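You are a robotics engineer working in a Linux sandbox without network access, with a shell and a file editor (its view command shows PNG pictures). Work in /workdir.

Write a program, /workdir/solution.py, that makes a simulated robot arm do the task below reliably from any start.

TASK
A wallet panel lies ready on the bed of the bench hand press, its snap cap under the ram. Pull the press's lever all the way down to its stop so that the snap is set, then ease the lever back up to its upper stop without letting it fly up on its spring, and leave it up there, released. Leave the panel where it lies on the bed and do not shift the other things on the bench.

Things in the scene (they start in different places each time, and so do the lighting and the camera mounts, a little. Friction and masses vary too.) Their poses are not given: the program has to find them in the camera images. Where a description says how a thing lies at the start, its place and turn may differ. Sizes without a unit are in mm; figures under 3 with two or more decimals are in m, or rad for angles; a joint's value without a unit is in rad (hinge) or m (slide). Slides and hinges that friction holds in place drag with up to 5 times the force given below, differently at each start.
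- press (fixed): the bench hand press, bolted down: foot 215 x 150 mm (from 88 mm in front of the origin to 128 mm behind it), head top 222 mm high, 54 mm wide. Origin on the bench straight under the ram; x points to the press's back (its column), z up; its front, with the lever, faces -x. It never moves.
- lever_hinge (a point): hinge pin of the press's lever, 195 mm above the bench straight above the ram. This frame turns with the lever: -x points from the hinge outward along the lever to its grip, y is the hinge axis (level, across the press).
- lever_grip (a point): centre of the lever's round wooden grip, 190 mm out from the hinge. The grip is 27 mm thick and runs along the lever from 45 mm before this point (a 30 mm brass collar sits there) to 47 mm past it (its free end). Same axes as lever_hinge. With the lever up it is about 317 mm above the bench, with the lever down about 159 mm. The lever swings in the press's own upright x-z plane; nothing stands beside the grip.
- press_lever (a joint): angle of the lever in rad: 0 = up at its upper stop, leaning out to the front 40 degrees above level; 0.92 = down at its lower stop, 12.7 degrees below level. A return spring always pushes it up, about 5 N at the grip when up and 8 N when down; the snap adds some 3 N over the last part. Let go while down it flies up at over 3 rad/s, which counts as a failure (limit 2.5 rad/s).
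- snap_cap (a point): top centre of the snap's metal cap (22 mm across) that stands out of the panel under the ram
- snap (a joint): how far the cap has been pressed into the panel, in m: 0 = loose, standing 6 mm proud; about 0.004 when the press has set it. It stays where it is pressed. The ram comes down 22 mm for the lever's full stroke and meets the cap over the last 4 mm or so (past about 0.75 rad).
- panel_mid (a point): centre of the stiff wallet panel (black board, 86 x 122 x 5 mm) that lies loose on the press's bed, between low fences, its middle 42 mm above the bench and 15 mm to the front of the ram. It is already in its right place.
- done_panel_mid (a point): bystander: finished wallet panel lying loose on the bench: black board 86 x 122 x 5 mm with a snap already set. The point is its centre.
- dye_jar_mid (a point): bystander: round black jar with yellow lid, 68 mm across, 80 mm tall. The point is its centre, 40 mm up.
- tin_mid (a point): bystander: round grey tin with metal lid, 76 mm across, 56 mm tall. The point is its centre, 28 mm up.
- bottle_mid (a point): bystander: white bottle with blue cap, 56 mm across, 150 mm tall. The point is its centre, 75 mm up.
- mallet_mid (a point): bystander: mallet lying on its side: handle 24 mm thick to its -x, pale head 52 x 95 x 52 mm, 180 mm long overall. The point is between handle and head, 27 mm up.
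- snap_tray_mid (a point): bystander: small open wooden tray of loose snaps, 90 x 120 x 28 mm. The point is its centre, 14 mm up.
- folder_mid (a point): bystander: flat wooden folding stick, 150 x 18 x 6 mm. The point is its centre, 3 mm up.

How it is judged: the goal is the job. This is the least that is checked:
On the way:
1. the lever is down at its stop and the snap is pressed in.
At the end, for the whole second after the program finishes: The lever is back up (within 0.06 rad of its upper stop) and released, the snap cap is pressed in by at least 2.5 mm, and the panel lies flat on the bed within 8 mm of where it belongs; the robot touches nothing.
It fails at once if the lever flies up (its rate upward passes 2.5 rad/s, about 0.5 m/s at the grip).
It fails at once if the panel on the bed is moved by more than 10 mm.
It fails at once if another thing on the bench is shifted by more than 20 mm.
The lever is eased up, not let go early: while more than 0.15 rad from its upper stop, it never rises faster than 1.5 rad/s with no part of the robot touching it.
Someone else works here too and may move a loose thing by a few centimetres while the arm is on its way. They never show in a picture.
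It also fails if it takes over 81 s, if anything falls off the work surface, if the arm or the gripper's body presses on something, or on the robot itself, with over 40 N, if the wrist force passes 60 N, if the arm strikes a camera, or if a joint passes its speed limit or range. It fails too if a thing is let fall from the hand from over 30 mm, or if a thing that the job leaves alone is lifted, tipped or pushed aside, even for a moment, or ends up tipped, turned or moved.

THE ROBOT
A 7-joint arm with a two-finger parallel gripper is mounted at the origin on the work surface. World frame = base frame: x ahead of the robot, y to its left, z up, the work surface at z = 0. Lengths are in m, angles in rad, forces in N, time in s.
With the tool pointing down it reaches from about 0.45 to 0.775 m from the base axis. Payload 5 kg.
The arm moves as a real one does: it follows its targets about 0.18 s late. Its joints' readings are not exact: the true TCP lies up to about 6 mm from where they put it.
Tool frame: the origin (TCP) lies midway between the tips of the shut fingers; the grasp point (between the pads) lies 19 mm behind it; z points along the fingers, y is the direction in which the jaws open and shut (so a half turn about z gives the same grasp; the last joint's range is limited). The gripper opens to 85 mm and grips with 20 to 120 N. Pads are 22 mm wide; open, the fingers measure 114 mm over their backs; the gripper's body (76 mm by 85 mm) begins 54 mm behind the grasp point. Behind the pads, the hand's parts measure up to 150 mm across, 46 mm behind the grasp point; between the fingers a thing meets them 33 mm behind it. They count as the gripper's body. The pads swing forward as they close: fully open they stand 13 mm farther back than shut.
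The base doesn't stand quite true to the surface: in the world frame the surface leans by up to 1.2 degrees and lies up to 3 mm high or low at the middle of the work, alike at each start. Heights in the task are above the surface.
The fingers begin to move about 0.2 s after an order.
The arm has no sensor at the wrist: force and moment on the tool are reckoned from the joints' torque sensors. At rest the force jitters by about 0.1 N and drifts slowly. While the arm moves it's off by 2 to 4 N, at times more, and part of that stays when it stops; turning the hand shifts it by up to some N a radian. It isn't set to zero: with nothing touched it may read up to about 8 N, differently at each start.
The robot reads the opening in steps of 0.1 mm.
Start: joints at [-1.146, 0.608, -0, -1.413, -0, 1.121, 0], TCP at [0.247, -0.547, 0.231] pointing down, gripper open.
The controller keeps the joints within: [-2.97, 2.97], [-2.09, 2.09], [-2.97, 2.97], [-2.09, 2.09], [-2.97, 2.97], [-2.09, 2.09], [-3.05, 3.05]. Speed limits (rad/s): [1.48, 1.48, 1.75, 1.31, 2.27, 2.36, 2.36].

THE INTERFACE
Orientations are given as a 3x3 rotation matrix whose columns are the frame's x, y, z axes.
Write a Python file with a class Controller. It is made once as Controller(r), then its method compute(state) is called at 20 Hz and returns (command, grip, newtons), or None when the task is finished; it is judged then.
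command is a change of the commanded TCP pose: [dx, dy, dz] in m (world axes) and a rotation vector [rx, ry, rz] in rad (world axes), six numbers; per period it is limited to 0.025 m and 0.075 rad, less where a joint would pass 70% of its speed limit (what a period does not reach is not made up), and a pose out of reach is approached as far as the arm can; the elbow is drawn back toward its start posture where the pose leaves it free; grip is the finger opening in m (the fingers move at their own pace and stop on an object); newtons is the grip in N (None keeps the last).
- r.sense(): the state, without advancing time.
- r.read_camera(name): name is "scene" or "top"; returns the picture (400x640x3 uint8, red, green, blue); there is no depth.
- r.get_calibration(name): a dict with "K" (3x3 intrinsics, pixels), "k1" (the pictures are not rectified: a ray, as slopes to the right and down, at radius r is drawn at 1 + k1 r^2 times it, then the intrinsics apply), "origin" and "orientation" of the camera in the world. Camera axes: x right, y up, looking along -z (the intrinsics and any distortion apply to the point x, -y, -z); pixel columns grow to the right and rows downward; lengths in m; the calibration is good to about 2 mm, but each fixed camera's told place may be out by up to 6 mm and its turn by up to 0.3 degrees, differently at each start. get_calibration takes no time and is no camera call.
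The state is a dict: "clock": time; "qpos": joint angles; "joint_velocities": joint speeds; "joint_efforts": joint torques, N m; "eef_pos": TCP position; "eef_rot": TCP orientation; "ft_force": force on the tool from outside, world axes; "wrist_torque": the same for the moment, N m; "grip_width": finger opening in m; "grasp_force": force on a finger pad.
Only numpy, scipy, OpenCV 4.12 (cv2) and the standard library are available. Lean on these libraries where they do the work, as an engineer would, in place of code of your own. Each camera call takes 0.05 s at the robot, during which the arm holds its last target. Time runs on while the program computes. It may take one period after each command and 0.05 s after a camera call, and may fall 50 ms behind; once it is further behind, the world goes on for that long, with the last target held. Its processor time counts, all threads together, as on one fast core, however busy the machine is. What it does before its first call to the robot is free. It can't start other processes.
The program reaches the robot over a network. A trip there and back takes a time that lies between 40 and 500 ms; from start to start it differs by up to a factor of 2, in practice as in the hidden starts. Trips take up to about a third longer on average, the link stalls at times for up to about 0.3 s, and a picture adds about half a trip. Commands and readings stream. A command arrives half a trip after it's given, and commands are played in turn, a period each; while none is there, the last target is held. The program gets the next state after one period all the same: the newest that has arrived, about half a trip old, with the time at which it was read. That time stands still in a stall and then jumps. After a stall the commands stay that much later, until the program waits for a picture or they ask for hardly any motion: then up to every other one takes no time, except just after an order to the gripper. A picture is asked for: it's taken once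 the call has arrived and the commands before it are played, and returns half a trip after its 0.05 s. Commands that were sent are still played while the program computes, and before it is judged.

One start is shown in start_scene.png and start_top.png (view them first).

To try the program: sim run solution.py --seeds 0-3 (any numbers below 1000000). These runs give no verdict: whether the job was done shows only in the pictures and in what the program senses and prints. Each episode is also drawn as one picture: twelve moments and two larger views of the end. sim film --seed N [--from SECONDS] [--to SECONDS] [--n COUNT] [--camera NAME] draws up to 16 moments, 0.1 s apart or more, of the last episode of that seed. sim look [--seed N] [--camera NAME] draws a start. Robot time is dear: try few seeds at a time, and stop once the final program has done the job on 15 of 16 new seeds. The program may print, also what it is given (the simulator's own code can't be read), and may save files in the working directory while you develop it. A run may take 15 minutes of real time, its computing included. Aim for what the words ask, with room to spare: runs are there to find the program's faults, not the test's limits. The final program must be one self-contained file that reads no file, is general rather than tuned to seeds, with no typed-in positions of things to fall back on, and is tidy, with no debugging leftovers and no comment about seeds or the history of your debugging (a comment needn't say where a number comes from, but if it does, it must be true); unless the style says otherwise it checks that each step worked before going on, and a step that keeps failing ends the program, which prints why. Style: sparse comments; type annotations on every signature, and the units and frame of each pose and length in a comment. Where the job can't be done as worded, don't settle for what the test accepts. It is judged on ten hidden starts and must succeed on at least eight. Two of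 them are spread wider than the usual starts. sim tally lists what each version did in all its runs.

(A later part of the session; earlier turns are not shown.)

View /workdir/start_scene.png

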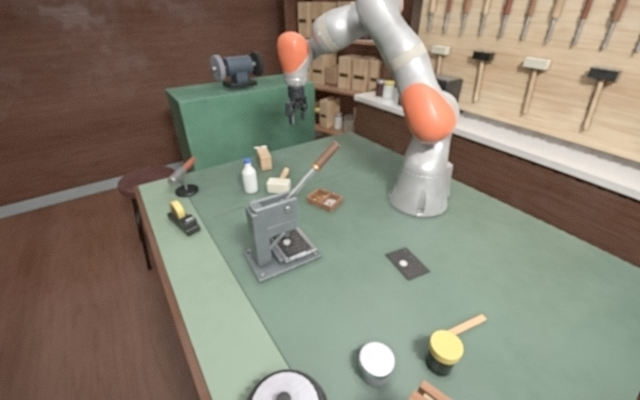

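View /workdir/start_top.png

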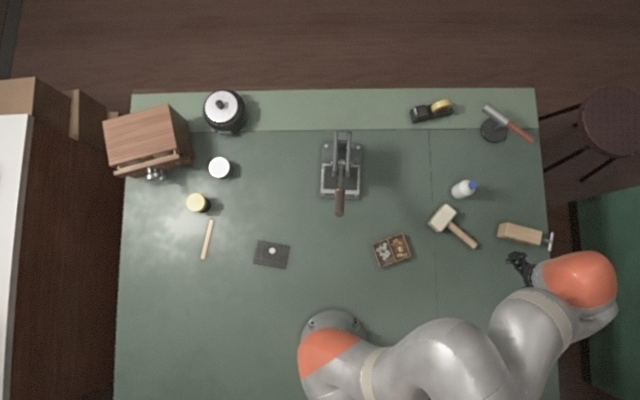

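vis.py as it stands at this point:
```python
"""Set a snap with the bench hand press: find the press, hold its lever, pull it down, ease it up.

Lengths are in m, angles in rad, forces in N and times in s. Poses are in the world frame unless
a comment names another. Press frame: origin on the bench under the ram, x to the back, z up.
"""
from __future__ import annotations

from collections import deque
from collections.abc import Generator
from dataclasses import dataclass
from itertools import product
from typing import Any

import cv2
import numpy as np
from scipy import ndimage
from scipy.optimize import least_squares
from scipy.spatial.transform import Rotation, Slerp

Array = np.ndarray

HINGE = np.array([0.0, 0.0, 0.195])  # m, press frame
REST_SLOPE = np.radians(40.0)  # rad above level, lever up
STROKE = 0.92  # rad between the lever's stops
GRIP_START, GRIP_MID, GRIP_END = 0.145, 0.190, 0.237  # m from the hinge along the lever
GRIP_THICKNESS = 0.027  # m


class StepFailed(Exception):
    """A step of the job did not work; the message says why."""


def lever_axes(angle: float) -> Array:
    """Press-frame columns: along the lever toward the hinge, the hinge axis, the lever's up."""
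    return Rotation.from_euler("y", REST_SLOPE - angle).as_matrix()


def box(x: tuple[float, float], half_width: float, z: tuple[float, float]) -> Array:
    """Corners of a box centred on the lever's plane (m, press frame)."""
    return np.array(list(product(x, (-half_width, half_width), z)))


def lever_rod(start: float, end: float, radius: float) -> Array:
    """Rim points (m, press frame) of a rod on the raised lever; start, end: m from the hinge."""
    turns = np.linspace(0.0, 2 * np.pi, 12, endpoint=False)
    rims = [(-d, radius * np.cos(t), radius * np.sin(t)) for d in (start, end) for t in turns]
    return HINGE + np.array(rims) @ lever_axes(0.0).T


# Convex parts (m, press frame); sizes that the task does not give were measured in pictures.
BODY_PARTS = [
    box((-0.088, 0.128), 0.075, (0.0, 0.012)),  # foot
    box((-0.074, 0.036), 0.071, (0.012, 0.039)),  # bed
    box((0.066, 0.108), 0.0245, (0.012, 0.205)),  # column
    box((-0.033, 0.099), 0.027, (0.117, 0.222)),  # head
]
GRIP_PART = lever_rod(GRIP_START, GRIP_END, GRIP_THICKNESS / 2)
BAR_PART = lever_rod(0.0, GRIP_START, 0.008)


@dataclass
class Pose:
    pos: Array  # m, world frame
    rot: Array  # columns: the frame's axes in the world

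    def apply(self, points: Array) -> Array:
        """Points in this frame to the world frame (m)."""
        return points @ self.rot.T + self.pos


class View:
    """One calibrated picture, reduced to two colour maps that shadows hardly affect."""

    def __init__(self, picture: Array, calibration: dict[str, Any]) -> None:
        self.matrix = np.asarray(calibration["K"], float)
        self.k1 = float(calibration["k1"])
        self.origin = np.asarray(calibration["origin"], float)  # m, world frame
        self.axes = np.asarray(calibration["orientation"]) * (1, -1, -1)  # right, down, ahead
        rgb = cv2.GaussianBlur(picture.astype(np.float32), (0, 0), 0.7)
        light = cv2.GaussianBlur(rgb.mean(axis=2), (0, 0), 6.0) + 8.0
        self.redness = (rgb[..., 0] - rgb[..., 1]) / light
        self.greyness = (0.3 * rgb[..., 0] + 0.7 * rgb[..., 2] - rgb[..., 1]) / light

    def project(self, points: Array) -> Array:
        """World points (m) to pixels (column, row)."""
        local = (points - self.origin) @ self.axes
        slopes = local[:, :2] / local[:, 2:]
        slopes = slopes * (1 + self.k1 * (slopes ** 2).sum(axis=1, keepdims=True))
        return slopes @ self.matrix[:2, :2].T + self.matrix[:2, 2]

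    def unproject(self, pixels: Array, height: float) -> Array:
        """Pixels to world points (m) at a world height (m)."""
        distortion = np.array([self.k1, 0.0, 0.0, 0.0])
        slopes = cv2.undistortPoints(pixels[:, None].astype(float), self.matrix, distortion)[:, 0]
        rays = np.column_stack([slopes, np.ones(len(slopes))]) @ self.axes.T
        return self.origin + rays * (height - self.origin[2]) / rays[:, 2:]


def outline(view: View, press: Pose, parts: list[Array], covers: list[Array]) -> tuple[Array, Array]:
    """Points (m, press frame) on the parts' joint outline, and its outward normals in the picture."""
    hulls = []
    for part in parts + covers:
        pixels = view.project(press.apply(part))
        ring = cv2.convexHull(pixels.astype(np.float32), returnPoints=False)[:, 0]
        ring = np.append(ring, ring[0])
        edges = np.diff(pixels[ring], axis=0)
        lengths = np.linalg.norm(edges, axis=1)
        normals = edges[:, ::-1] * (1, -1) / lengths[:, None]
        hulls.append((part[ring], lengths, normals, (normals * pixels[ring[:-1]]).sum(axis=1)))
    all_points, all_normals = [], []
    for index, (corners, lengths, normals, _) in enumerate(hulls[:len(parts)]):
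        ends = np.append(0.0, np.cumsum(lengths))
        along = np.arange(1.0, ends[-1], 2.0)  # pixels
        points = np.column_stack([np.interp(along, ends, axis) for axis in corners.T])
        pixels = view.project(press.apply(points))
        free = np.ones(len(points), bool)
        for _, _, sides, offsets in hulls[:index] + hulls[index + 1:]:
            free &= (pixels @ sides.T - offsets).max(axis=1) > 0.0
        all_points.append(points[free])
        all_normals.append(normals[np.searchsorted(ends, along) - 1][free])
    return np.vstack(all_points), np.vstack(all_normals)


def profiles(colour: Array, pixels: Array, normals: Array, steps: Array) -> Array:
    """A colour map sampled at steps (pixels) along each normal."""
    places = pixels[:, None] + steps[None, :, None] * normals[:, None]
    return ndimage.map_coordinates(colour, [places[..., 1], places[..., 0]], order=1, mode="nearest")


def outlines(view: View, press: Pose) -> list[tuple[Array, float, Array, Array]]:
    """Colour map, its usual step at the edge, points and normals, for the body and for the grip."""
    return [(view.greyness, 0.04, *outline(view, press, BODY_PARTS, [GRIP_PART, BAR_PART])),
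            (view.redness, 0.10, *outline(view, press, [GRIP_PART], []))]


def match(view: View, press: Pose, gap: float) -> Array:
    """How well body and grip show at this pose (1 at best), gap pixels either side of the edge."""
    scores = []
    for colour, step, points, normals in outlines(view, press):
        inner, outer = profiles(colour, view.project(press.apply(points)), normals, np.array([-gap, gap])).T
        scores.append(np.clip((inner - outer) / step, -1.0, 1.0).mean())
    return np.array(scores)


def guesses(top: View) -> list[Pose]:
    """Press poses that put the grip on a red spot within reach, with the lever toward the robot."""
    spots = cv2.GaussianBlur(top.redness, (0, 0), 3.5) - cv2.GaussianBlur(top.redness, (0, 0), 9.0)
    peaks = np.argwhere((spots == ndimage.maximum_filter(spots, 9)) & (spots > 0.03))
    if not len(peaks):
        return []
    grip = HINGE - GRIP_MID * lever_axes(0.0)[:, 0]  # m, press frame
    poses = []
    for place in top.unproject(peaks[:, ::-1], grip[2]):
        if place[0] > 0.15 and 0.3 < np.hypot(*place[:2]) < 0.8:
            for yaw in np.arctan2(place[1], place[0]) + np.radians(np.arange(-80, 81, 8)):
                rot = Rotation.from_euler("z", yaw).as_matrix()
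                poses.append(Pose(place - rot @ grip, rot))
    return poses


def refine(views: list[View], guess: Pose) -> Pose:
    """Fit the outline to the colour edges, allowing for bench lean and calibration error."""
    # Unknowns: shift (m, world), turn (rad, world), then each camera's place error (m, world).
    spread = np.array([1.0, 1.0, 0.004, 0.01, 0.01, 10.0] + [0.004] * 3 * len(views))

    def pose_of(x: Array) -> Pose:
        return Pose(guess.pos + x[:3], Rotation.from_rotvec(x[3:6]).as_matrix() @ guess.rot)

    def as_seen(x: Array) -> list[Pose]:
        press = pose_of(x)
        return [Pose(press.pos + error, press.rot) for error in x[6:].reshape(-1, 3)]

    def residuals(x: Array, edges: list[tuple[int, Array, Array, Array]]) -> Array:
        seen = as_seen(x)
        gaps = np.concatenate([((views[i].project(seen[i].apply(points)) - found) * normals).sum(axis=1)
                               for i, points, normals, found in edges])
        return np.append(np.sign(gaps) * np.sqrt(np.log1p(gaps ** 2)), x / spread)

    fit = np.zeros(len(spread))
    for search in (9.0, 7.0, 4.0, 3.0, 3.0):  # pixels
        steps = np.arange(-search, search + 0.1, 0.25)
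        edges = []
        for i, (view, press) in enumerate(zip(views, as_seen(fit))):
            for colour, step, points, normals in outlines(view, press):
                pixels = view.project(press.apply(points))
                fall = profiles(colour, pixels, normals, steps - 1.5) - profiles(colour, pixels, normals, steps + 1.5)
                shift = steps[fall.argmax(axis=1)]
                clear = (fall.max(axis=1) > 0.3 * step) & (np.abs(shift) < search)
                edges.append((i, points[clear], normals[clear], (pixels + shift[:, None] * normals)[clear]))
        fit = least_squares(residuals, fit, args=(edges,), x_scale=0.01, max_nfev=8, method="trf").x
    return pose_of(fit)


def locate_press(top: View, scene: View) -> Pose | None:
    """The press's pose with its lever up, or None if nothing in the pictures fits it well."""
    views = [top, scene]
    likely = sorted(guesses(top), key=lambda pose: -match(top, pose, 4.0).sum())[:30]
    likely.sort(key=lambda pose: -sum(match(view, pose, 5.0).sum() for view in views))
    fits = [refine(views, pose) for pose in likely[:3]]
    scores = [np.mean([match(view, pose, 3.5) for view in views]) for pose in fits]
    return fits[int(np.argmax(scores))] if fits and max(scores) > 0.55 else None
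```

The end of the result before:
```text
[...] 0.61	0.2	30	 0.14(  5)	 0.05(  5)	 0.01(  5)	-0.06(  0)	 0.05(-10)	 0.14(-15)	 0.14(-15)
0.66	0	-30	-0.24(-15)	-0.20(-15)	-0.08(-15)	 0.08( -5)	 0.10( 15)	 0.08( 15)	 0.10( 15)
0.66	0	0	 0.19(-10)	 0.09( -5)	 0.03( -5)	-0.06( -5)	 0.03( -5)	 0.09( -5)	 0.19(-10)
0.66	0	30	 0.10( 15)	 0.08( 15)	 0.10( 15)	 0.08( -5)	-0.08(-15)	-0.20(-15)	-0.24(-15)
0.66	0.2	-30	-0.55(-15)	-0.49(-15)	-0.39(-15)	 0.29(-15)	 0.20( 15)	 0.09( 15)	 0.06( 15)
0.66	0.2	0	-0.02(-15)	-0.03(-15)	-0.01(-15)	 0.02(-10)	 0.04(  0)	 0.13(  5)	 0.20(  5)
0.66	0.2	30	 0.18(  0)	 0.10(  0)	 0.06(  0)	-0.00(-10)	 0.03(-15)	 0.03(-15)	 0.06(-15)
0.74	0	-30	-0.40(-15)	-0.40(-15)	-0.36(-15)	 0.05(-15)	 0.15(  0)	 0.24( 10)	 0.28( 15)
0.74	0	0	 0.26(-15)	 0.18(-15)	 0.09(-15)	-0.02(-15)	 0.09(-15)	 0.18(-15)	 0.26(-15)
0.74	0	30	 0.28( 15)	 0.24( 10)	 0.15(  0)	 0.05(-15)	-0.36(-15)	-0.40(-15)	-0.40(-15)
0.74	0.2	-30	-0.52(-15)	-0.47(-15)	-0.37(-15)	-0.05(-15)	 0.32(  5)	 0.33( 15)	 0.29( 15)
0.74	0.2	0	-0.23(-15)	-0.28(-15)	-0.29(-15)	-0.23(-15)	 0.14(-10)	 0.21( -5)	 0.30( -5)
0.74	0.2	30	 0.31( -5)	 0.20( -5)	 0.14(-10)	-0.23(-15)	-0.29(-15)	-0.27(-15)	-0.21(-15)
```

```bash
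cd /workdir; cp vis.py exp.py; cat >> exp.py <<'E'

import pickle
class Controller:
    def __init__(s,r):
        s.r=r;s.st=r.sense();s.p=s.st['eef_pos'].copy();s.R=s.st['eef_rot'].copy();s.g=.085;s.n=20;s.job=s.run();s.log=[];s.tag='';s.a=0
    def compute(s,st):
        s.st=st;s.log.append((st,s.p.copy(),s.tag,s.a,s.g))
        o=next(s.job,None)
        if o is None: pickle.dump((s.log,s.P.pos,s.P.rot),open('/workdir/log.pkl','wb'))
        return o
    def step(s,p,R=None):
        R=s.R if R is None else R
        c=np.r_[p-s.p,Rotation.from_matrix(R@s.R.T).as_rotvec()];s.p=p;s.R=R;return c,s.g,s.n
    def move(s,p,R,T):
        p0=s.p;sl=Slerp([0,1],Rotation.from_matrix([s.R,R]))
        for t in np.linspace(0,1,int(T*20))[1:]:
            u=t*t*(3-2*t);yield s.step(p0+(p-p0)*u,sl(u).as_matrix())
    def wait(s,T):
        for _ in range(int(T*20)): yield s.step(s.p)
    def run(s):
        r=s.r;P=s.P=locate_press(*[View(r.read_camera(n),r.get_calibration(n)) for n in('top','scene')])
        tilt=.21
        R=P.rot@Rotation.from_euler('y',tilt).as_matrix()@np.diag([1,-1,-1])
        def at(a,h): return P.apply(HINGE+lever_axes(a)@[-.19,0,h+.011*abs(np.sin(REST_SLOPE-a-tilt))])
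        yield from s.move(s.p+(0,0,.19),s.R,1.5)
        s.g=.06
        yield from s.move(at(0,0)-.1*R[:,2],R,3.5)
        yield from s.wait(.8);print(s.st['eef_pos']-s.p,s.st['qpos'])
        yield from s.move(at(0,0)+.017*R[:,2],R,2)
        s.tag='pinch';yield from s.wait(1)
        for s.g in np.linspace(.06,.02,80): yield s.step(s.p)
        yield from s.wait(1);s.g=.06;yield from s.wait(1);s.tag=''
        yield from s.move(at(-.1,.011),R,1.5)
        s.g=.016;s.n=120;yield from s.wait(1.5);s.tag='down';f0=s.st['ft_force'];s.a=-.1
        while s.a<1.05 and np.linalg.norm(s.st['ft_force']-f0)<32:
            s.a+=.05*(.04 if s.a<.08 else .2 if s.a<.66 else .025);yield s.step(at(s.a,.011))
        yield from s.wait(1.5)
        while s.a>-.15:
            s.a-=.01;yield s.step(at(s.a,.011))
        yield from s.wait(1)
E
cat > pl.py <<'E'
import pickle,sys
from vis import *
log,pos,rot=pickle.load(open('log.pkl','rb'));last=None
for i,(st,p,tag,a,g) in enumerate(log):
    if tag!=last: f0=log[i+(15 if tag=='pinch' else 0)][0]['ft_force'];last=tag
    if tag and i%6==0:
        L=rot@lever_axes(a);print('%.2f'%st['clock'],tag,'%.3f'%a,((st['ft_force']-f0)@L).round(1),((st['eef_pos']-p)@L*1e3).round(1),'%.1f %.1f %.1f'%(g*1e3,st['grip_width']*1e3,st['grasp_force']))
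E
sim run exp.py --seeds 1; python3 pl.py
```

```text
seed 1: ran (46.82 s, 0.78 s of it while the program computed)
  peaks (forces smoothed over 0.04 s; joint_speed as a share of its limit): {'wrist_N': 58.74, 'joint_speed': 0.35}
  printed:
    [-1.06041216e-05 -9.59442246e-06 -1.33978854e-05] [ 0.04326372  0.5872767   0.24636165 -1.01204375 -0.18719678  1.78953003
     -0.15579976]
seed 1 drawn, picture: /workdir/pics/film_17_1.png
1 run
9.28 pinch 0.000 [ 0.6  0.3 -0.8] [-3.2  0.   6.2] 60.0 60.0 0.0
9.56 pinch 0.000 [ 0.5 -0.3 -0.3] [-0.3  0.   0.5] 60.0 60.0 0.0
9.87 pinch 0.000 [ 0.1 -0.1 -0.1] [-0.  0.  0.] 60.0 60.0 0.0
10.18 pinch 0.000 [ 0.  -0.1  0. ] [ 0.  0. -0.] 60.0 60.0 0.0
10.47 pinch 0.000 [ 0.1 -0.2 -0. ] [ 0.  0. -0.] 57.0 60.0 0.0
10.76 pinch 0.000 [ 0.1 -0.2 -0.1] [ 0. -0. -0.] 53.9 58.6 0.0
11.06 pinch 0.000 [ 0.2 -0.2  0.1] [ 0. -0. -0.] 50.9 55.7 0.0
11.37 pinch 0.000 [ 0.2 -0.3  0.1] [-0. -0. -0.] 47.8 52.5 0.0
11.67 pinch 0.000 [ 0.3 -0.4 -0. ] [ 0.  0. -0.] 44.8 49.5 0.0
11.96 pinch 0.000 [ 0.2 -0.3  0. ] [ 0. -0. -0.] 41.8 46.5 0.0
12.28 pinch 0.000 [ 0.3 -0.4  0.1] [-0. -0. -0.] 38.7 43.3 0.0
12.53 pinch 0.000 [ 0.2 -0.4 -0. ] [ 0. -0. -0.] 35.7 40.8 0.0
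12.88 pinch 0.000 [ 0.2 -0.2  0.1] [-0. -0. -0.] 32.7 37.3 0.0
13.18 pinch 0.000 [-0.8 -4.2  1. ] [-0.  -0.1  0. ] 29.6 34.3 1.7
13.45 pinch 0.000 [ -2.5 -18.1   4.9] [-0.1 -1.1  0.2] 26.6 31.6 9.3
13.78 pinch 0.000 [ -1.6 -32.9   4.1] [-0.2 -2.2  0.3] 23.5 28.5 16.6
14.07 pinch 0.000 [ -1.7 -37.7   3.9] [-0.2 -2.7  0.3] 20.5 27.3 19.3
14.38 pinch 0.000 [ -1.7 -37.7   3.8] [-0.2 -2.7  0.3] 20.0 27.3 19.3
14.67 pinch 0.000 [ -1.7 -37.8   3.8] [-0.2 -2.7  0.3] 20.0 27.3 19.3
14.94 pinch 0.000 [ -1.8 -37.7   3.8] [-0.2 -2.7  0.3] 20.0 27.3 19.4
15.28 pinch 0.000 [ -1.8 -37.8   3.7] [-0.2 -2.7  0.3] 60.0 27.3 19.4
15.53 pinch 0.000 [ -1.8 -38.1   3.7] [-0.2 -2.7  0.3] 60.0 27.3 19.5
15.88 pinch 0.000 [ 1.1 -0.2 -1.6] [-0.  0.  0.] 60.0 60.0 0.0
19.18 down -0.096 [0.  0.  0.2] [ 0.1 -0.   0.8] 16.0 15.9 0.0
19.48 down -0.084 [ 0.  -0.3  0.3] [ 0.3 -0.   2.9] 16.0 15.9 0.0
19.77 down -0.072 [-0.4 -0.7  0.4] [ 0.3 -0.   3.3] 16.0 15.9 0.0
20.07 down -0.060 [-0.6 -1.2  0.3] [ 0.3 -0.   3.3] 16.0 15.9 0.0
20.34 down -0.048 [ 0.1 -1.1  0.3] [0.3 0.  3.5] 16.0 15.9 0.0
20.68 down -0.036 [-0.3 -2.7  1.1] [ 0.3 -0.   3.3] 16.0 15.9 0.0
20.96 down -0.024 [-0.5 -2.6  0.8] [ 0.3 -0.   3.4] 16.0 15.9 0.0
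21.27 down -0.012 [ 0.2 -2.9  1.1] [ 0.3 -0.   3.3] 16.0 15.9 0.0
21.57 down 0.000 [ 0.6 -2.2  6.1] [0.4 0.  3.6] 16.0 15.9 2.0
21.88 down 0.012 [ 1.4 -1.9  6.5] [0.4 0.  3.6] 16.0 15.9 1.9
22.18 down 0.024 [ 2.3 -1.8  5.7] [0.5 0.  3.6] 16.0 15.9 1.9
22.46 down 0.036 [ 2.7 -2.2  5.9] [0.5 0.  3.8] 16.0 15.9 1.9
22.77 down 0.048 [ 3.2 -1.7  6.8] [0.6 0.  3.8] 16.0 15.9 1.9
23.08 down 0.060 [ 3.2 -0.4  7.6] [0.6 0.  3.7] 16.0 15.9 2.0
23.37 down 0.072 [ 0.9 -2.3  7.5] [ 0.5 -0.1  3.8] 16.0 15.9 2.2
23.68 down 0.100 [ 2.6 -1.8  7.6] [ 0.8 -0.1  7. ] 16.0 15.9 2.2
23.98 down 0.160 [ 4.6 -1.9  7.8] [ 2.1 -0.1 16. ] 16.0 15.9 2.3
24.27 down 0.220 [ 4.5 -1.8  7.2] [ 2.4 -0.1 17.6] 16.0 15.9 2.3
24.56 down 0.280 [ 6.  -2.1  6.1] [ 2.5 -0.1 18.3] 16.0 15.9 2.4
24.88 down 0.340 [ 5.6 -3.5  7. ] [ 2.4 -0.1 17.7] 16.0 15.9 2.5
25.18 down 0.400 [ 7.5 -3.3  8.1] [ 2.3 -0.1 17.7] 16.0 15.9 2.6
25.48 down 0.460 [ 6.7 -2.1  6.8] [ 2.3 -0.1 17.7] 16.0 16.1 2.7
25.77 down 0.520 [ 8.4 -2.8  7.1] [ 2.3 -0.1 17.3] 16.0 15.9 2.7
26.08 down 0.580 [ 7.8 -4.3  6.4] [ 2.2 -0.1 15.6] 16.0 15.9 2.9
26.38 down 0.640 [ 8.  -3.5  5.7] [ 2.4 -0.2 15.8] 16.0 16.1 3.0
26.68 down 0.665 [ 7.1 -4.7  6.8] [ 1.5 -0.2  9.6] 16.0 16.1 3.1
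26.98 down 0.673 [ 6.5 -4.5  6.4] [ 0.8 -0.2  2.7] 16.0 16.1 3.1
27.28 down 0.680 [ 6.5 -5.   6.2] [ 0.8 -0.2  2.4] 16.0 16.1 3.1
27.56 down 0.688 [ 6.7 -4.7  6.1] [ 0.8 -0.2  2.6] 16.0 16.1 3.1
27.88 down 0.695 [ 6.9 -4.2  6.5] [ 0.8 -0.2  2.5] 16.0 16.1 3.1
28.17 down 0.702 [ 7.4 -4.5  6.5] [ 0.8 -0.2  2.5] 16.0 16.1 3.1
28.47 down 0.710 [ 7.5 -5.2  6.7] [ 0.8 -0.2  2.5] 16.0 16.1 3.1
28.77 down 0.717 [ 7.4 -5.3  6. ] [ 0.8 -0.2  2.5] 16.0 16.1 3.2
29.07 down 0.725 [ 8.6 -4.4  5.9] [ 0.8 -0.2  2.5] 16.0 16.1 3.2
29.38 down 0.732 [ 8.2 -4.2  6. ] [ 0.8 -0.2  2.4] 16.0 16.1 3.2
29.68 down 0.740 [ 8.5 -4.2  6.3] [ 0.8 -0.2  2.5] 16.0 16.1 3.2
29.98 down 0.747 [ 8.6 -4.3  8.2] [ 0.9 -0.2  2.5] 16.0 16.1 4.2
30.27 down 0.755 [ 9.1 -3.8  9.3] [ 0.9 -0.2  2.6] 16.0 16.1 4.7
30.55 down 0.762 [10.  -3.2  9.4] [ 1.  -0.2  2.7] 16.0 16.1 4.7
30.87 down 0.770 [10.6 -3.2  9.4] [ 1.  -0.2  2.6] 16.0 16.1 4.7
31.18 down 0.777 [10.7 -3.2  9.3] [ 1.  -0.2  2.6] 16.0 16.1 4.7
31.48 down 0.785 [10.5 -3.8  9.6] [ 1.1 -0.2  2.5] 16.0 16.1 4.7
31.77 down 0.792 [10.2 -3.5  9.3] [ 1.1 -0.2  2.6] 16.0 16.1 4.7
32.08 down 0.800 [ 9.8 -3.1  9.5] [ 1.1 -0.2  2.5] 16.0 16.1 4.7
32.38 down 0.807 [ 9.4 -3.1  9.9] [ 1.1 -0.3  2.5] 16.0 16.1 4.7
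32.67 down 0.815 [ 9.3 -3.  10.3] [ 1.1 -0.3  2.5] 16.0 16.1 4.7
32.97 down 0.822 [ 9.  -3.2 11. ] [ 1.1 -0.3  2.6] 16.0 16.1 4.8
33.25 down 0.830 [ 8.8 -3.1 11.1] [ 1.1 -0.3  2.6] 16.0 16.1 4.8
33.57 down 0.837 [ 8.1 -3.4 11. ] [ 1.1 -0.3  2.6] 16.0 16.1 4.8
33.88 down 0.845 [ 8.5 -3.3 10.6] [ 1.1 -0.3  2.5] 16.0 16.1 4.8
34.18 down 0.852 [ 8.8 -3.8 10.6] [ 1.1 -0.3  2.5] 16.0 16.1 4.8
34.47 down 0.860 [ 8.  -4.4 11.2] [ 1.1 -0.3  2.5] 16.0 16.1 4.9
34.78 down 0.867 [ 5.  -5.  11.2] [ 0.8 -0.3  2.5] 16.0 16.1 5.1
35.08 down 0.875 [ 5.7 -4.9 11.6] [ 0.8 -0.3  2.5] 16.0 16.1 5.1
35.38 down 0.882 [ 5.9 -4.6 11.8] [ 0.8 -0.3  2.5] 16.0 16.1 5.1
35.67 down 0.890 [ 6.2 -4.5 11.8] [ 0.9 -0.3  2.5] 16.0 16.1 5.1
35.97 down 0.897 [ 6.7 -4.2 12.5] [ 0.9 -0.3  2.5] 16.0 16.1 5.1
36.25 down 0.905 [ 6.7 -3.8 12.4] [ 1.  -0.3  2.6] 16.0 16.1 5.1
36.58 down 0.912 [ 7.4 -4.2 11.9] [ 1.  -0.3  2.5] 16.0 16.1 5.0
36.83 down 0.920 [ 7.7 -4.6 12.1] [ 1.  -0.3  2.7] 16.0 16.1 5.0
37.18 down 0.927 [ 9.7 -5.  22.8] [ 1.2 -0.4  2.6] 16.0 16.1 10.0
37.48 down 0.931 [11.5 -5.3 38.8] [ 1.3 -0.5  2.4] 16.0 16.1 17.4
37.76 down 0.931 [12.9 -5.3 55.2] [ 1.3 -0.6  1.6] 16.0 16.1 24.7
38.08 down 0.931 [12.7 -4.8 58.9] [ 1.3 -0.6  1.5] 16.0 16.1 26.2
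38.37 down 0.931 [12.6 -4.9 58.9] [ 1.3 -0.6  1.5] 16.0 16.1 26.2
38.68 down 0.931 [12.7 -4.8 58.8] [ 1.3 -0.6  1.5] 16.0 16.1 26.2
38.97 down 0.901 [11.  -5.  59.3] [ 0.8 -0.6 -3.9] 16.0 16.1 26.2
39.27 down 0.841 [ 6.9 -4.  26.8] [  0.4  -0.4 -13.1] 16.0 16.1 12.3
39.58 down 0.781 [ 4.2 -3.8  5.7] [ -0.1  -0.2 -14.5] 16.0 16.1 3.2
39.84 down 0.721 [-0.8 -3.3  3.9] [ -0.4  -0.2 -15.7] 16.0 16.1 3.2
40.17 down 0.661 [-3.5 -4.   4.9] [ -0.6  -0.2 -15.6] 16.0 16.1 3.3
40.47 down 0.601 [-6.7 -3.2  4.4] [ -0.8  -0.2 -16.7] 16.0 16.1 3.3
40.76 down 0.541 [-5.6 -3.3  4.2] [ -0.7  -0.2 -17. ] 16.0 16.1 3.1
41.08 down 0.481 [-4.6 -4.   4.6] [ -0.7  -0.2 -16.3] 16.0 16.1 3.0
41.38 down 0.421 [-5.9 -3.5  5.3] [ -0.6  -0.2 -17.9] 16.0 16.1 2.9
41.67 down 0.361 [-6.9 -2.7  4.6] [ -0.5  -0.2 -18.4] 16.0 16.1 2.7
41.93 down 0.301 [-5.2 -2.8  4.1] [ -0.5  -0.1 -20.1] 16.0 16.1 2.6
42.26 down 0.241 [-5.7 -2.7  3.9] [ -0.5  -0.1 -19.1] 16.0 16.1 2.4
42.58 down 0.181 [-4.7 -1.8  2.9] [ -0.6  -0.1 -18.1] 16.0 16.1 2.4
42.88 down 0.121 [-5.9 -3.2  0.1] [ -0.6  -0.1 -18.4] 16.0 16.1 2.3
43.17 down 0.061 [-5.  -1.9  2.4] [ -0.7  -0.1 -18.3] 16.0 16.1 2.3
43.47 down 0.001 [-3.1 -2.8  2.6] [ -0.7  -0.1 -18.6] 16.0 16.1 2.2
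43.77 down -0.059 [-0.6 -4.4  2.1] [ -0.7  -0.1 -18.6] 16.0 16.1 2.1
44.07 down -0.119 [-1.2 -3.6  1.1] [ -0.8  -0.1 -18.6] 16.0 16.1 0.7
44.36 down -0.159 [ 0.7 -1.6 -0.6] [ -0.7  -0.  -15. ] 16.0 15.9 0.0
44.67 down -0.159 [ 2.8 -2.6 -1. ] [-0.2 -0.  -2.7] 16.0 15.9 0.0
44.98 down -0.159 [ 2.3 -2.8 -1.9] [-0.   0.  -0.1] 16.0 15.9 0.0
45.28 down -0.159 [ 2.1 -2.7 -1.8] [-0.  0. -0.] 16.0 15.9 0.0
```

View /workdir/pics/film_17_1.png

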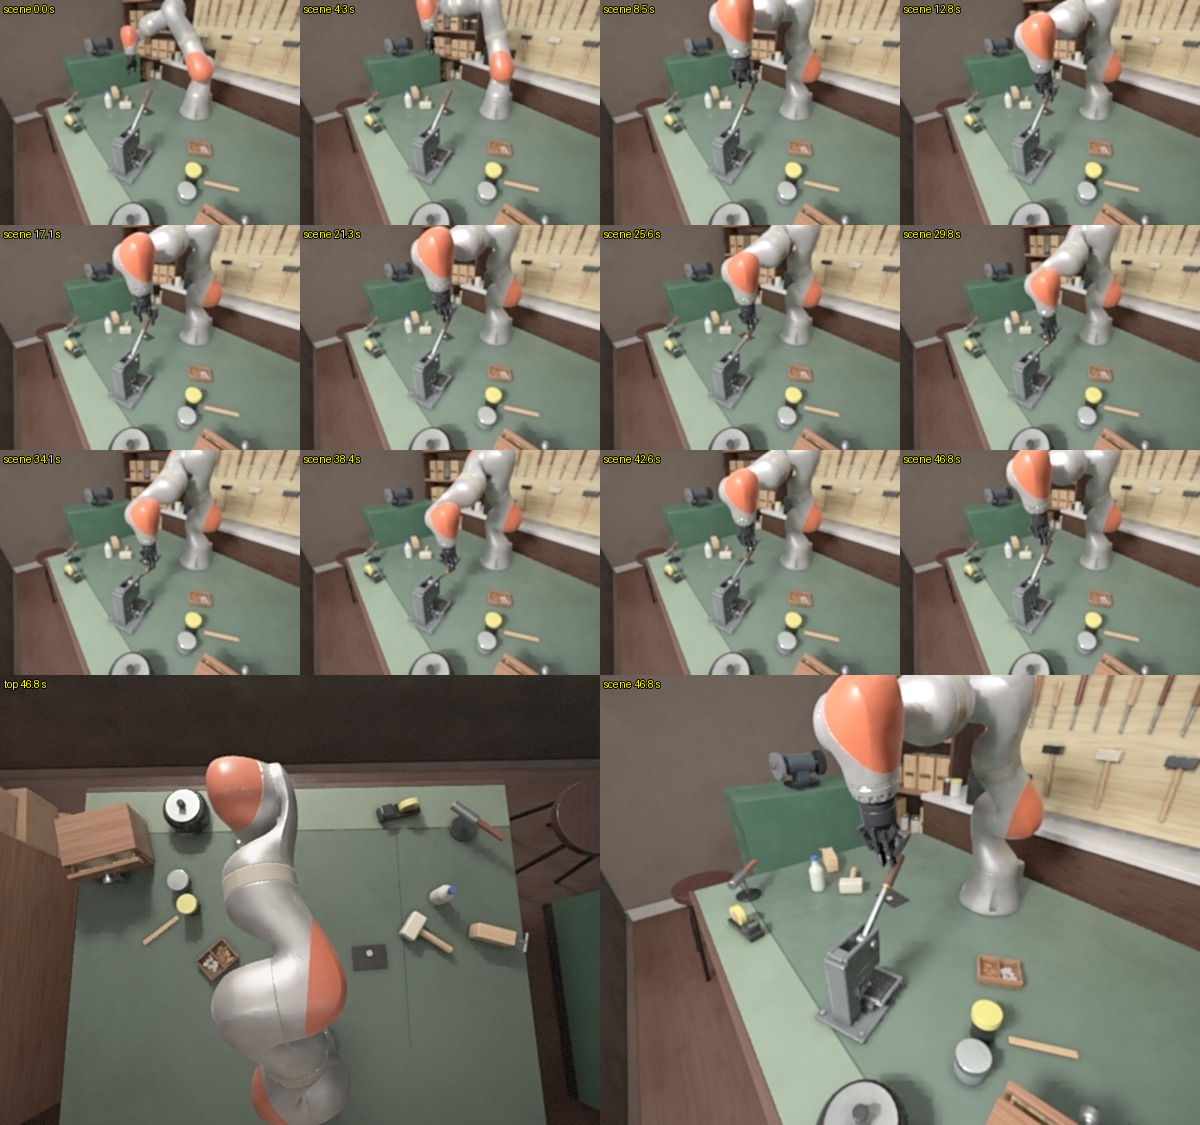

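```bash
cd /workdir; python3 - <<'E'
s=open('vis.py').read()
s=s.replace("from collections import deque\nfrom collections.abc import Generator","from collections.abc import Callable, Generator")
s=s.replace('''find the press, hold its lever, pull it down, ease it up.

''','''pull its lever down to the stop and ease it back up.

The press is found by fitting its outline in both cameras, then its grip is located by touch.
The grip rides in the notch between the part-open fingertips, where the return spring keeps it
seated, so the hand need not turn with the lever.

''')
s=s.replace("Array = np.ndarray\n",'''Array = np.ndarray
State = dict[str, Any]
Command = tuple[Array, float, float]  # TCP change (m, rad, world axes), opening (m), grip (N)
Steps = Generator[Command, None, None]

PERIOD = 0.05  # s
''')
s=s.replace("GRIP_THICKNESS = 0.027  # m\n",'''GRIP_THICKNESS = 0.027  # m

HAND_TILT = 0.21  # rad about the hinge axis; keeps the wrist away from the robot's base
PAD_HALF_WIDTH = 0.011  # m
WIDE_OPENING, NOTCH_OPENING = 0.070, 0.016  # m
SEAT_HEIGHT = np.sqrt(GRIP_THICKNESS ** 2 - NOTCH_OPENING ** 2) / 2  # m, tips above the grip's axis
TRAVEL_HEIGHT = 0.43  # m, world z of the TCP, clear of the raised lever
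CLEAR_ANGLE = -0.11  # rad of lever angle at which the tips are off the grip
CREEP_ANGLE = 0.83  # rad from which the lower stop is felt for
ANGLE_TOLERANCE = 0.06  # rad
PAD_TOUCH = 0.5  # N on a pad
LIGHT_GRIP, FIRM_GRIP = 20.0, 120.0  # N
STOP_FORCE, PUSH_FORCE, ABORT_FORCE = 29.0, 34.0, 48.0  # N; spring and snap stay below the first
STOP_STIFFNESS = 12e3  # N/m of commanded travel against the lower stop
ARM_STIFFNESS = 39e3  # N/m of the give that the joint readings show
''')
s+='''

class Controller:
    def __init__(self, r: Any) -> None:
        self.robot = r
        self.state: State = r.sense()
        self.target = self.measured()  # commanded TCP pose
        self.opening = WIDE_OPENING  # m
        self.squeeze = LIGHT_GRIP  # N
        self.force_zero = np.zeros(3)  # N, world axes
        self.press: Pose  # as the cameras see it, then corrected by touch
        self.angle: float | None = None  # rad, commanded lever angle while on the lever's arc
        self.job = self.run()

    def compute(self, state: State) -> Command | None:
        self.state = state
        return next(self.job, None)

    def run(self) -> Steps:
        try:
            seen = self.find_press()
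            self.press = Pose(seen.pos.copy(), seen.rot)
            yield from self.straddle_grip()
            yield from self.centre_on_grip()
            yield from self.seat_on_grip()
            yield from self.swing(CREEP_ANGLE, self.check_hold)
            yield from self.push_to_stop()
            yield from self.ease_up()
            yield from self.rise()
            self.confirm_released(seen)
            print("Done: the lever was pulled to its stop and is back up, released.")
        except StepFailed as failure:
            print(f"Giving up: {failure}.")
            if self.angle is not None:
                yield from self.swing(CLEAR_ANGLE)

    # Steps of the job

    def find_press(self) -> Pose:
        for _ in range(3):
            press = locate_press(self.look("top"), self.look("scene"))
            if press is not None:
                return press
        raise StepFailed("the press was not found in the pictures")

    def straddle_grip(self) -> Steps:
        level = self.hand_pose(0.0, 0.0)
        fingers = level.rot[:, 2]
        yield from self.rise()
        yield from self.move(Pose(level.pos - 0.110 * fingers, level.rot), 0.25)
        yield from self.move(Pose(level.pos + 0.017 * fingers, level.rot), 0.07)

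    def centre_on_grip(self) -> Steps:
        """Close until a pad touches and shift toward it, until the grip is midway between them."""
        across = self.press.rot[:, 1]
        start = 0.054  # m of opening
        for _ in range(3):
            yield from self.set_opening(start)
            yield from self.zero_force()
            yield from self.close_to_touch()
            slack = (self.state["grip_width"] - GRIP_THICKNESS) / 2  # m
            give = (self.state["eef_pos"] - self.target.pos) @ across  # m along the hinge axis
            offset = give + np.sign(self.force() @ across) * slack  # m along the hinge axis
            self.press.pos += offset * across
            yield from self.set_opening(self.state["grip_width"] + 0.006)
            yield from self.move(Pose(self.target.pos + offset * across, self.target.rot), 0.03)
            if abs(offset) < 0.0015:
                return
            start = GRIP_THICKNESS + 0.006
        raise StepFailed("the fingers could not be centred on the grip")

    def close_to_touch(self) -> Steps:
        for _ in range(round(12.0 / PERIOD)):
            width = self.state["grip_width"]  # m
            if width < GRIP_THICKNESS - 0.004:
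                break
            if self.touching():
                return
            # Staying near the measured opening bounds the side load whatever the link's delay.
            self.opening = max(self.opening - 0.007 * PERIOD, width - 0.003)
            yield self.command(self.target)
        raise StepFailed("the grip is not between the fingers")

    def seat_on_grip(self) -> Steps:
        """Lower the notch on to the grip; the first touch gives the lever's true height."""
        yield from self.move(self.hand_pose(CLEAR_ANGLE), 0.05)
        self.squeeze = FIRM_GRIP
        yield from self.set_opening(NOTCH_OPENING)
        yield from self.zero_force()
        self.angle = CLEAR_ANGLE
        while not self.touching():
            if self.angle > -CLEAR_ANGLE:
                raise StepFailed("the fingertips did not meet the grip")
            yield self.command_angle(self.angle + 0.05 * PERIOD)
        error = self.lever_angle()  # rad
        self.press.pos -= error * GRIP_MID * self.lever_up(0.0)
        self.angle -= error

    def push_to_stop(self) -> Steps:
        """Creep down, never commanding further than would load the stop with PUSH_FORCE."""
        pressed_since = None  # s
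        for _ in range(round(22.0 / PERIOD)):
            self.check_hold()
            load = self.force() @ self.lever_up(self.angle)  # N
            if load < STOP_FORCE:
                pressed_since = None
            elif pressed_since is None:
                pressed_since = self.state["clock"]
            elif self.state["clock"] - pressed_since > 1.0:
                if self.lever_angle() < STROKE - ANGLE_TOLERANCE:
                    raise StepFailed("the lever is blocked short of its lower stop")
                return
            if self.lever_angle() > STROKE + 2 * ANGLE_TOLERANCE:
                break
            lead = (PUSH_FORCE - load) / STOP_STIFFNESS + load / ARM_STIFFNESS  # m along the arc
            change = self.lever_angle() + lead / GRIP_MID - self.angle  # rad
            yield self.command_angle(self.angle + np.clip(change, -0.025 * PERIOD, 0.025 * PERIOD))
        raise StepFailed("the lever's lower stop was not felt")

    def ease_up(self) -> Steps:
        """Let the spring raise the lever against the fingertips, which it leaves at its stop."""
        last_touch = self.lever_angle()  # rad
        for command in self.swing(CLEAR_ANGLE):
            if self.touching():
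                last_touch = self.lever_angle()
            yield command
        self.angle = None
        if last_touch > ANGLE_TOLERANCE:
            raise StepFailed(f"the lever left the fingers {last_touch:.2f} rad below its upper stop")

    def confirm_released(self, seen: Pose) -> None:
        if self.touching():
            raise StepFailed("the fingers still touch something")
        if not any(match(self.look("scene"), seen, 3.5)[1] > 0.4 for _ in range(3)):
            raise StepFailed("the grip is not seen back at its upper stop")

    def check_hold(self) -> None:
        if np.linalg.norm(self.force()) > ABORT_FORCE:
            raise StepFailed("the lever resists too hard")
        if self.state["grip_width"] > NOTCH_OPENING + 0.006:
            raise StepFailed("the grip is forcing the fingers apart")
        if self.lever_angle() > 2 * ANGLE_TOLERANCE and not self.touching():
            raise StepFailed("the fingertips lost the grip")

    # Sensing and geometry

    def look(self, camera: str) -> View:
        return View(self.robot.read_camera(camera), self.robot.get_calibration(camera))

    def measured(self) -> Pose:
        return Pose(np.array(self.state["eef_pos"]), np.array(self.state["eef_rot"]))

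    def force(self) -> Array:
        """Force on the tool (N, world axes) since it was last zeroed."""
        return self.state["ft_force"] - self.force_zero

    def touching(self) -> bool:
        return self.state["grasp_force"] > PAD_TOUCH

    def lever_up(self, angle: float) -> Array:
        """World direction in which the grip rises at a lever angle (rad)."""
        return self.press.rot @ lever_axes(angle)[:, 2]

    def lever_angle(self) -> float:
        """Lever angle (rad) that goes with the measured TCP position."""
        behind = (self.state["eef_pos"] - self.target.pos) @ self.lever_up(self.angle)  # m
        return self.angle - behind / GRIP_MID

    def hand_pose(self, angle: float, height: float = SEAT_HEIGHT) -> Pose:
        """TCP pose with the tips' nearer edge a height (m) over the grip's axis at an angle (rad)."""
        height += PAD_HALF_WIDTH * abs(np.sin(REST_SLOPE - angle - HAND_TILT))
        place = HINGE + lever_axes(angle) @ (-GRIP_MID, 0.0, height)  # m, press frame
        turn = Rotation.from_euler("xy", (np.pi, HAND_TILT)).as_matrix()  # press frame
        return Pose(self.press.apply(place), self.press.rot @ turn)

    # Motion

    def command(self, pose: Pose) -> Command:
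        turn = Rotation.from_matrix(pose.rot @ self.target.rot.T).as_rotvec()  # rad, world axes
        change = np.append(pose.pos - self.target.pos, turn)
        self.target = pose
        return change, self.opening, self.squeeze

    def command_angle(self, angle: float) -> Command:
        self.angle = angle
        return self.command(self.hand_pose(angle))

    def hold_until(self, done: Callable[[], bool]) -> Generator[Command, None, bool]:
        """Hold still for up to 3 s; returns whether the condition came true."""
        for _ in range(round(3.0 / PERIOD)):
            if done():
                return True
            yield self.command(self.target)
        return False

    def arrived(self) -> bool:
        now = self.measured()
        turn = Rotation.from_matrix(now.rot @ self.target.rot.T).magnitude()  # rad
        return bool(np.linalg.norm(now.pos - self.target.pos) < 0.001 and turn < 0.01)

    def move(self, goal: Pose, speed: float) -> Steps:
        """Move the TCP in a straight line at a mean speed (m/s)."""
        for _ in range(2):
            start = self.target
            turning = Slerp([0.0, 1.0], Rotation.from_matrix([start.rot, goal.rot]))
            for share in ramp(np.linalg.norm(goal.pos - start.pos) / speed):
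                yield self.command(Pose(start.pos + share * (goal.pos - start.pos), turning(share).as_matrix()))
            if (yield from self.hold_until(self.arrived)):
                return
            if self.touching():
                break
            self.target = self.measured()
        raise StepFailed(f"the hand did not reach {np.round(goal.pos, 3)} m")

    def rise(self) -> Steps:
        yield from self.move(Pose(np.append(self.target.pos[:2], TRAVEL_HEIGHT), self.target.rot), 0.14)

    def swing(self, goal: float, check: Callable[[], None] | None = None) -> Steps:
        """Follow the lever's arc to an angle (rad) at a mean 0.18 rad/s."""
        start = self.angle
        for share in ramp(abs(goal - start) / 0.18):
            if check is not None:
                check()
            yield self.command_angle(start + share * (goal - start))

    def set_opening(self, opening: float) -> Steps:
        """Move the fingers to an opening (m), or closing, until they touch."""
        closing = opening < self.state["grip_width"]
        self.opening = opening

        def done() -> bool:
            return abs(self.state["grip_width"] - opening) < 0.001

        if not (yield from self.hold_until(done)):
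            raise StepFailed(f"the fingers did not reach an opening of {opening * 1000:.0f} mm")

    def zero_force(self) -> Steps:
        readings = []
        for _ in range(8):
            yield self.command(self.target)
            readings.append(self.state["ft_force"])
        self.force_zero = np.mean(readings[4:], axis=0)
'''
s=s.replace('''(m), or closing, until they touch."""
        closing = opening < self.state["grip_width"]
''','''(m)."""
''')
s=s.replace('''

class Controller:''','''

def ramp(duration: float) -> Array:
    """Shares of a motion, one a period, that start and end gently over a duration (s)."""
    time = np.linspace(0.0, 1.0, max(round(duration / PERIOD), 4) + 1)[1:]
    return time ** 2 * (3 - 2 * time)


class Controller:''')
open('solution.py','w').write(s)
E
cat > devtail.py <<'E'

_C=Controller
class Controller(_C):
    def __init__(s,r):
        super().__init__(r);s.tr=[];s.qm=9
        for n in 'straddle_grip centre_on_grip seat_on_grip push_to_stop ease_up'.split(): setattr(s,n,s.wrap(n,getattr(s,n)))
        s.msg=[]
    def wrap(s,n,f):
        def g():
            p=s.press.pos.copy();yield from f()
            m='%s@%.0fs'%(n[:6],s.state['clock']);d=(s.press.pos-p)@s.press.rot@lever_axes(0)*1e3
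            if abs(d).max()>0:m+=' %.1fmm'%d[abs(d).argmax()]
            if n=='push_to_stop':m+=' a=%.3f F=%s'%(s.lever_angle(),(s.force()@s.press.rot@lever_axes(s.angle)).round(0));s.k=len(s.tr)
            s.msg.append(m)
        return g
    def compute(s,st):
        o=super().compute(st);s.qm=min(s.qm,(np.array([2.97,2.09]*3+[3.05])-abs(st['qpos'])).min())
        if s.angle is not None:s.tr.append((s.lever_angle(),st['grasp_force'],s.force()@s.lever_up(s.angle)))
        if o is None:
            print(s.press.pos.round(3),'yaw %.0f'%np.degrees(np.arctan2(s.press.rot[1,0],s.press.rot[0,0])),'qmargin %.2f'%s.qm,' | '.join(s.msg))
            t=np.array(s.tr);d=t[:s.k];u=t[s.k:];A=[.3,.68,.72,.74,.76,.78,.82,.88,.90,.92,.94]
            print('pad down',np.interp(A,np.maximum.accumulate(d[:,0]),d[:,1]).round(1),'F.86=%.0f'%np.interp(.86,np.maximum.accumulate(d[:,0]),d[:,2]),'minpad %.1f'%t[t[:,0]>.05,1].min(),'release %.3f'%u[u[:,1]>.5][-1,0])
        return o
E
cat solution.py devtail.py > dev.py; sim run dev.py --seeds 0-3
```

```text
seed 0: ran (45.98 s, 0.83 s of it while the program computed)
  peaks (forces smoothed over 0.04 s; joint_speed as a share of its limit): {'wrist_N': 37.55, 'joint_speed': 0.4}
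  printed:
    Done: the lever was pulled to its stop and is back up, released.
    [ 0.658  0.004 -0.003] yaw -26 qmargin 0.32 stradd@9s | centre@19s 1.9mm | seat_o@25s 1.0mm | push_t@37s a=0.939 F=[10. -2. 34.] | ease_u@43s
    pad down [ 3.   3.5  3.6  3.7  3.7  5.1  5.1  5.7  6.   6.  15.8] F.86=11 minpad 1.8 release 0.014
seed 1: ran (42.68 s, 0.77 s of it while the program computed)
  peaks (forces smoothed over 0.04 s; joint_speed as a share of its limit): {'wrist_N': 40.4, 'joint_speed': 0.43}
  printed:
    Done: the lever was pulled to its stop and is back up, released.
    [ 0.663  0.112 -0.007] yaw 23 qmargin 0.26 stradd@9s | centre@18s -3.9mm | seat_o@23s 3.1mm | push_t@34s a=0.935 F=[ 8.  3. 34.] | ease_u@40s
    pad down [ 3.1  3.7  3.8  3.9  4.5  5.2  5.2  6.1  6.1  6.1 18.6] F.86=10 minpad 2.1 release 0.008
seed 2: ran (43.21 s, 0.72 s of it while the program computed)
  peaks (forces smoothed over 0.04 s; joint_speed as a share of its limit): {'wrist_N': 35.8, 'joint_speed': 0.39}
  printed:
    Done: the lever was pulled to its stop and is back up, released.
    [ 0.694 -0.12  -0.003] yaw -21 qmargin 0.23 stradd@8s | centre@18s -1.7mm | seat_o@23s 2.2mm | push_t@34s a=0.922 F=[11. -3. 34.] | ease_u@40s
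    pad down [ 3.1  3.7  3.8  3.9  5.2  5.2  5.2  6.1  6.1  9.1 15.6] F.86=13 minpad 1.9 release 0.005
seed 3: ran (43.31 s, 0.74 s of it while the program computed)
  peaks (forces smoothed over 0.04 s; joint_speed as a share of its limit): {'wrist_N': 42.85, 'joint_speed': 0.4}
  printed:
    Done: the lever was pulled to its stop and is back up, released.
    [ 0.614 -0.043 -0.003] yaw 4 qmargin 0.28 stradd@9s | centre@17s 1.5mm | seat_o@22s 3.6mm | push_t@34s a=0.927 F=[12.  6. 35.] | ease_u@40s
    pad down [ 3.2  3.9  4.   4.1  5.   5.4  5.5  6.1  6.3  6.4 15. ] F.86=11 minpad 2.0 release 0.012
seed 0 drawn, picture: /workdir/pics/film_21_0.png
seed 1 drawn, picture: /workdir/pics/film_21_1.png
seed 2 drawn, picture: /workdir/pics/film_21_2.png
seed 3 drawn, picture: /workdir/pics/film_21_3.png
4 run
```

View /workdir/pics/film_21_3.png

```bash
cd /workdir; sed -i 's/^STOP_STIFFNESS = 12e3/STOP_STIFFNESS = 15e3/; s/round(22.0 \/ PERIOD)/round(30.0 \/ PERIOD)/' solution.py
cat > stresstail.py <<'E'

_D=Controller
class Controller(_D):
    def pic(s,seen):
        ims=[s.robot.read_camera('scene') for _ in range(2)];v=View(ims[0],s.robot.get_calibration('scene'))
        c=v.project(seen.apply(np.array([[-.01,0,.045]])))[0].astype(int)
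        return cv2.resize(np.mean(ims,0).astype(np.uint8)[c[1]-28:c[1]+28,c[0]-28:c[0]+28],(672,672),interpolation=cv2.INTER_CUBIC)
    def run(s):
        seen=s.find_press();a=s.pic(seen)
        s.press=Pose(seen.pos+seen.rot@[.007,.009,-.004],seen.rot)
        yield from s.straddle_grip();yield from s.centre_on_grip();yield from s.seat_on_grip()
        yield from s.swing(CREEP_ANGLE,s.check_hold);yield from s.push_to_stop()
        yield from s.swing(.6);yield from s.hold_until(s.arrived);k=len(s.tr)
        while s.angle<.87: yield s.command_angle(s.angle+.004)
        t=np.array(s.tr[k:]);print('second pull pad at .68 .72 .76 .78 .82',np.interp([.68,.72,.76,.78,.82],np.maximum.accumulate(t[:,0]),t[:,1]).round(1))
        yield from s.ease_up();yield from s.rise();s.confirm_released(seen)
        im=np.hstack([a,s.pic(seen)]);im[::48]=(255,255,0);cv2.imwrite('/workdir/pics/snap.png',im[...,::-1])
E
cat solution.py devtail.py stresstail.py > stress.py; sim run stress.py --seeds 13
```

View /workdir/pics/snap.png

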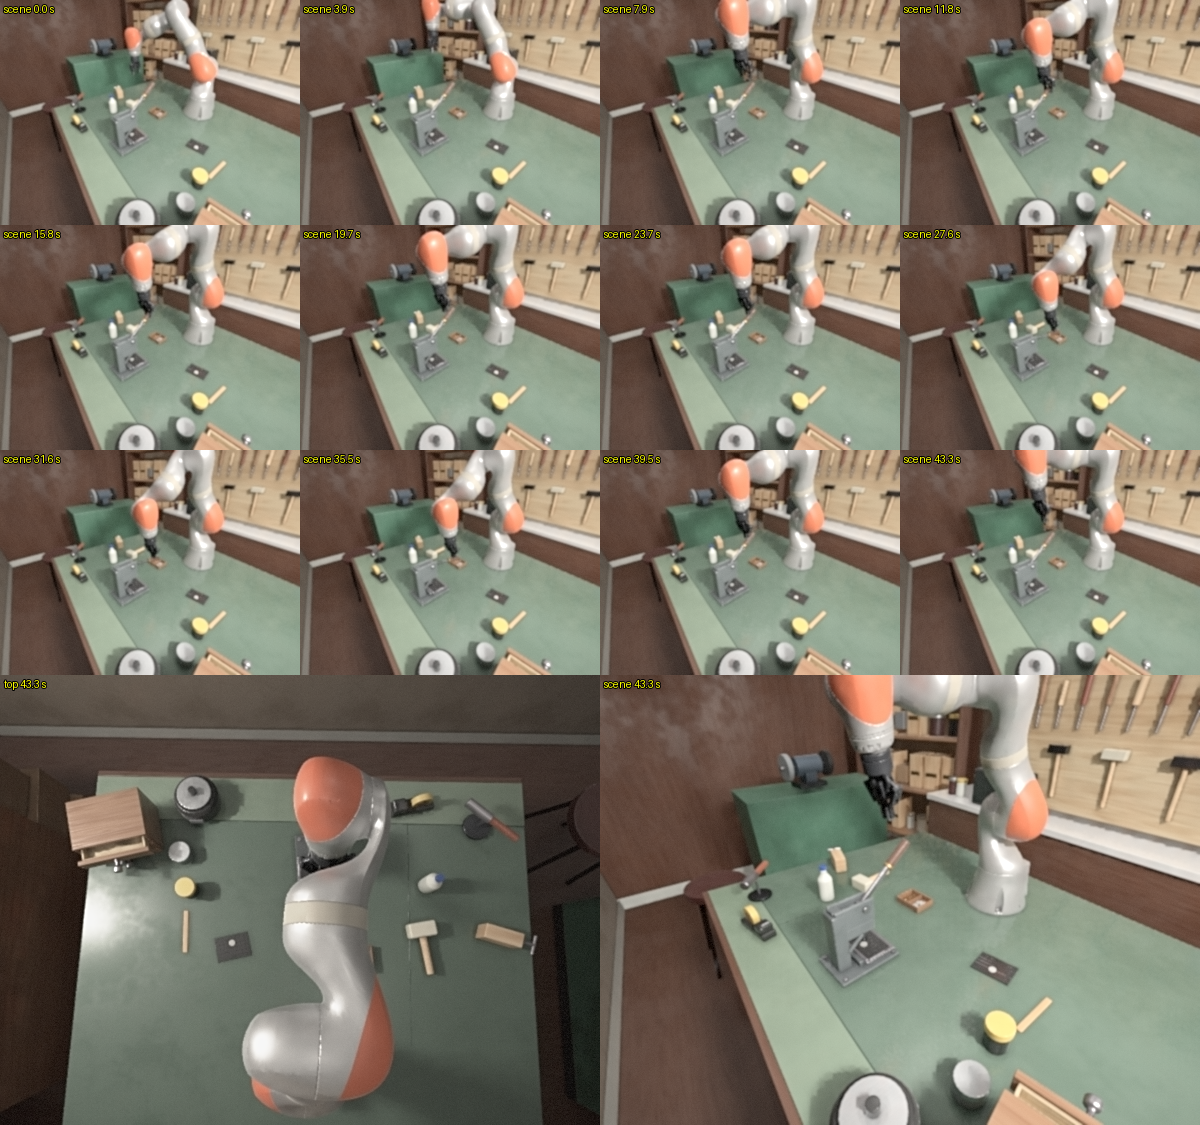

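```text
seed 13: ran (48.69 s, 0.74 s of it while the program computed)
  peaks (forces smoothed over 0.04 s; joint_speed as a share of its limit): {'wrist_N': 34.84, 'joint_speed': 0.42}
  printed:
    second pull pad at .68 .72 .76 .78 .82 [4.2 4.3 4.4 4.4 4.5]
    [ 0.623  0.155 -0.01 ] yaw -12 qmargin 0.33 stradd@10s | centre@18s -11.5mm | seat_o@23s -0.0mm | push_t@34s a=0.904 F=[15.  3. 35.] | ease_u@45s
    pad down [ 3.3  4.   4.1  5.5  5.4  5.5  5.7  6.4  7.2 14.5 14.5] F.86=13 minpad 1.8 release 0.004
seed 13 drawn, picture: /workdir/pics/film_22_13.png
1 run
```

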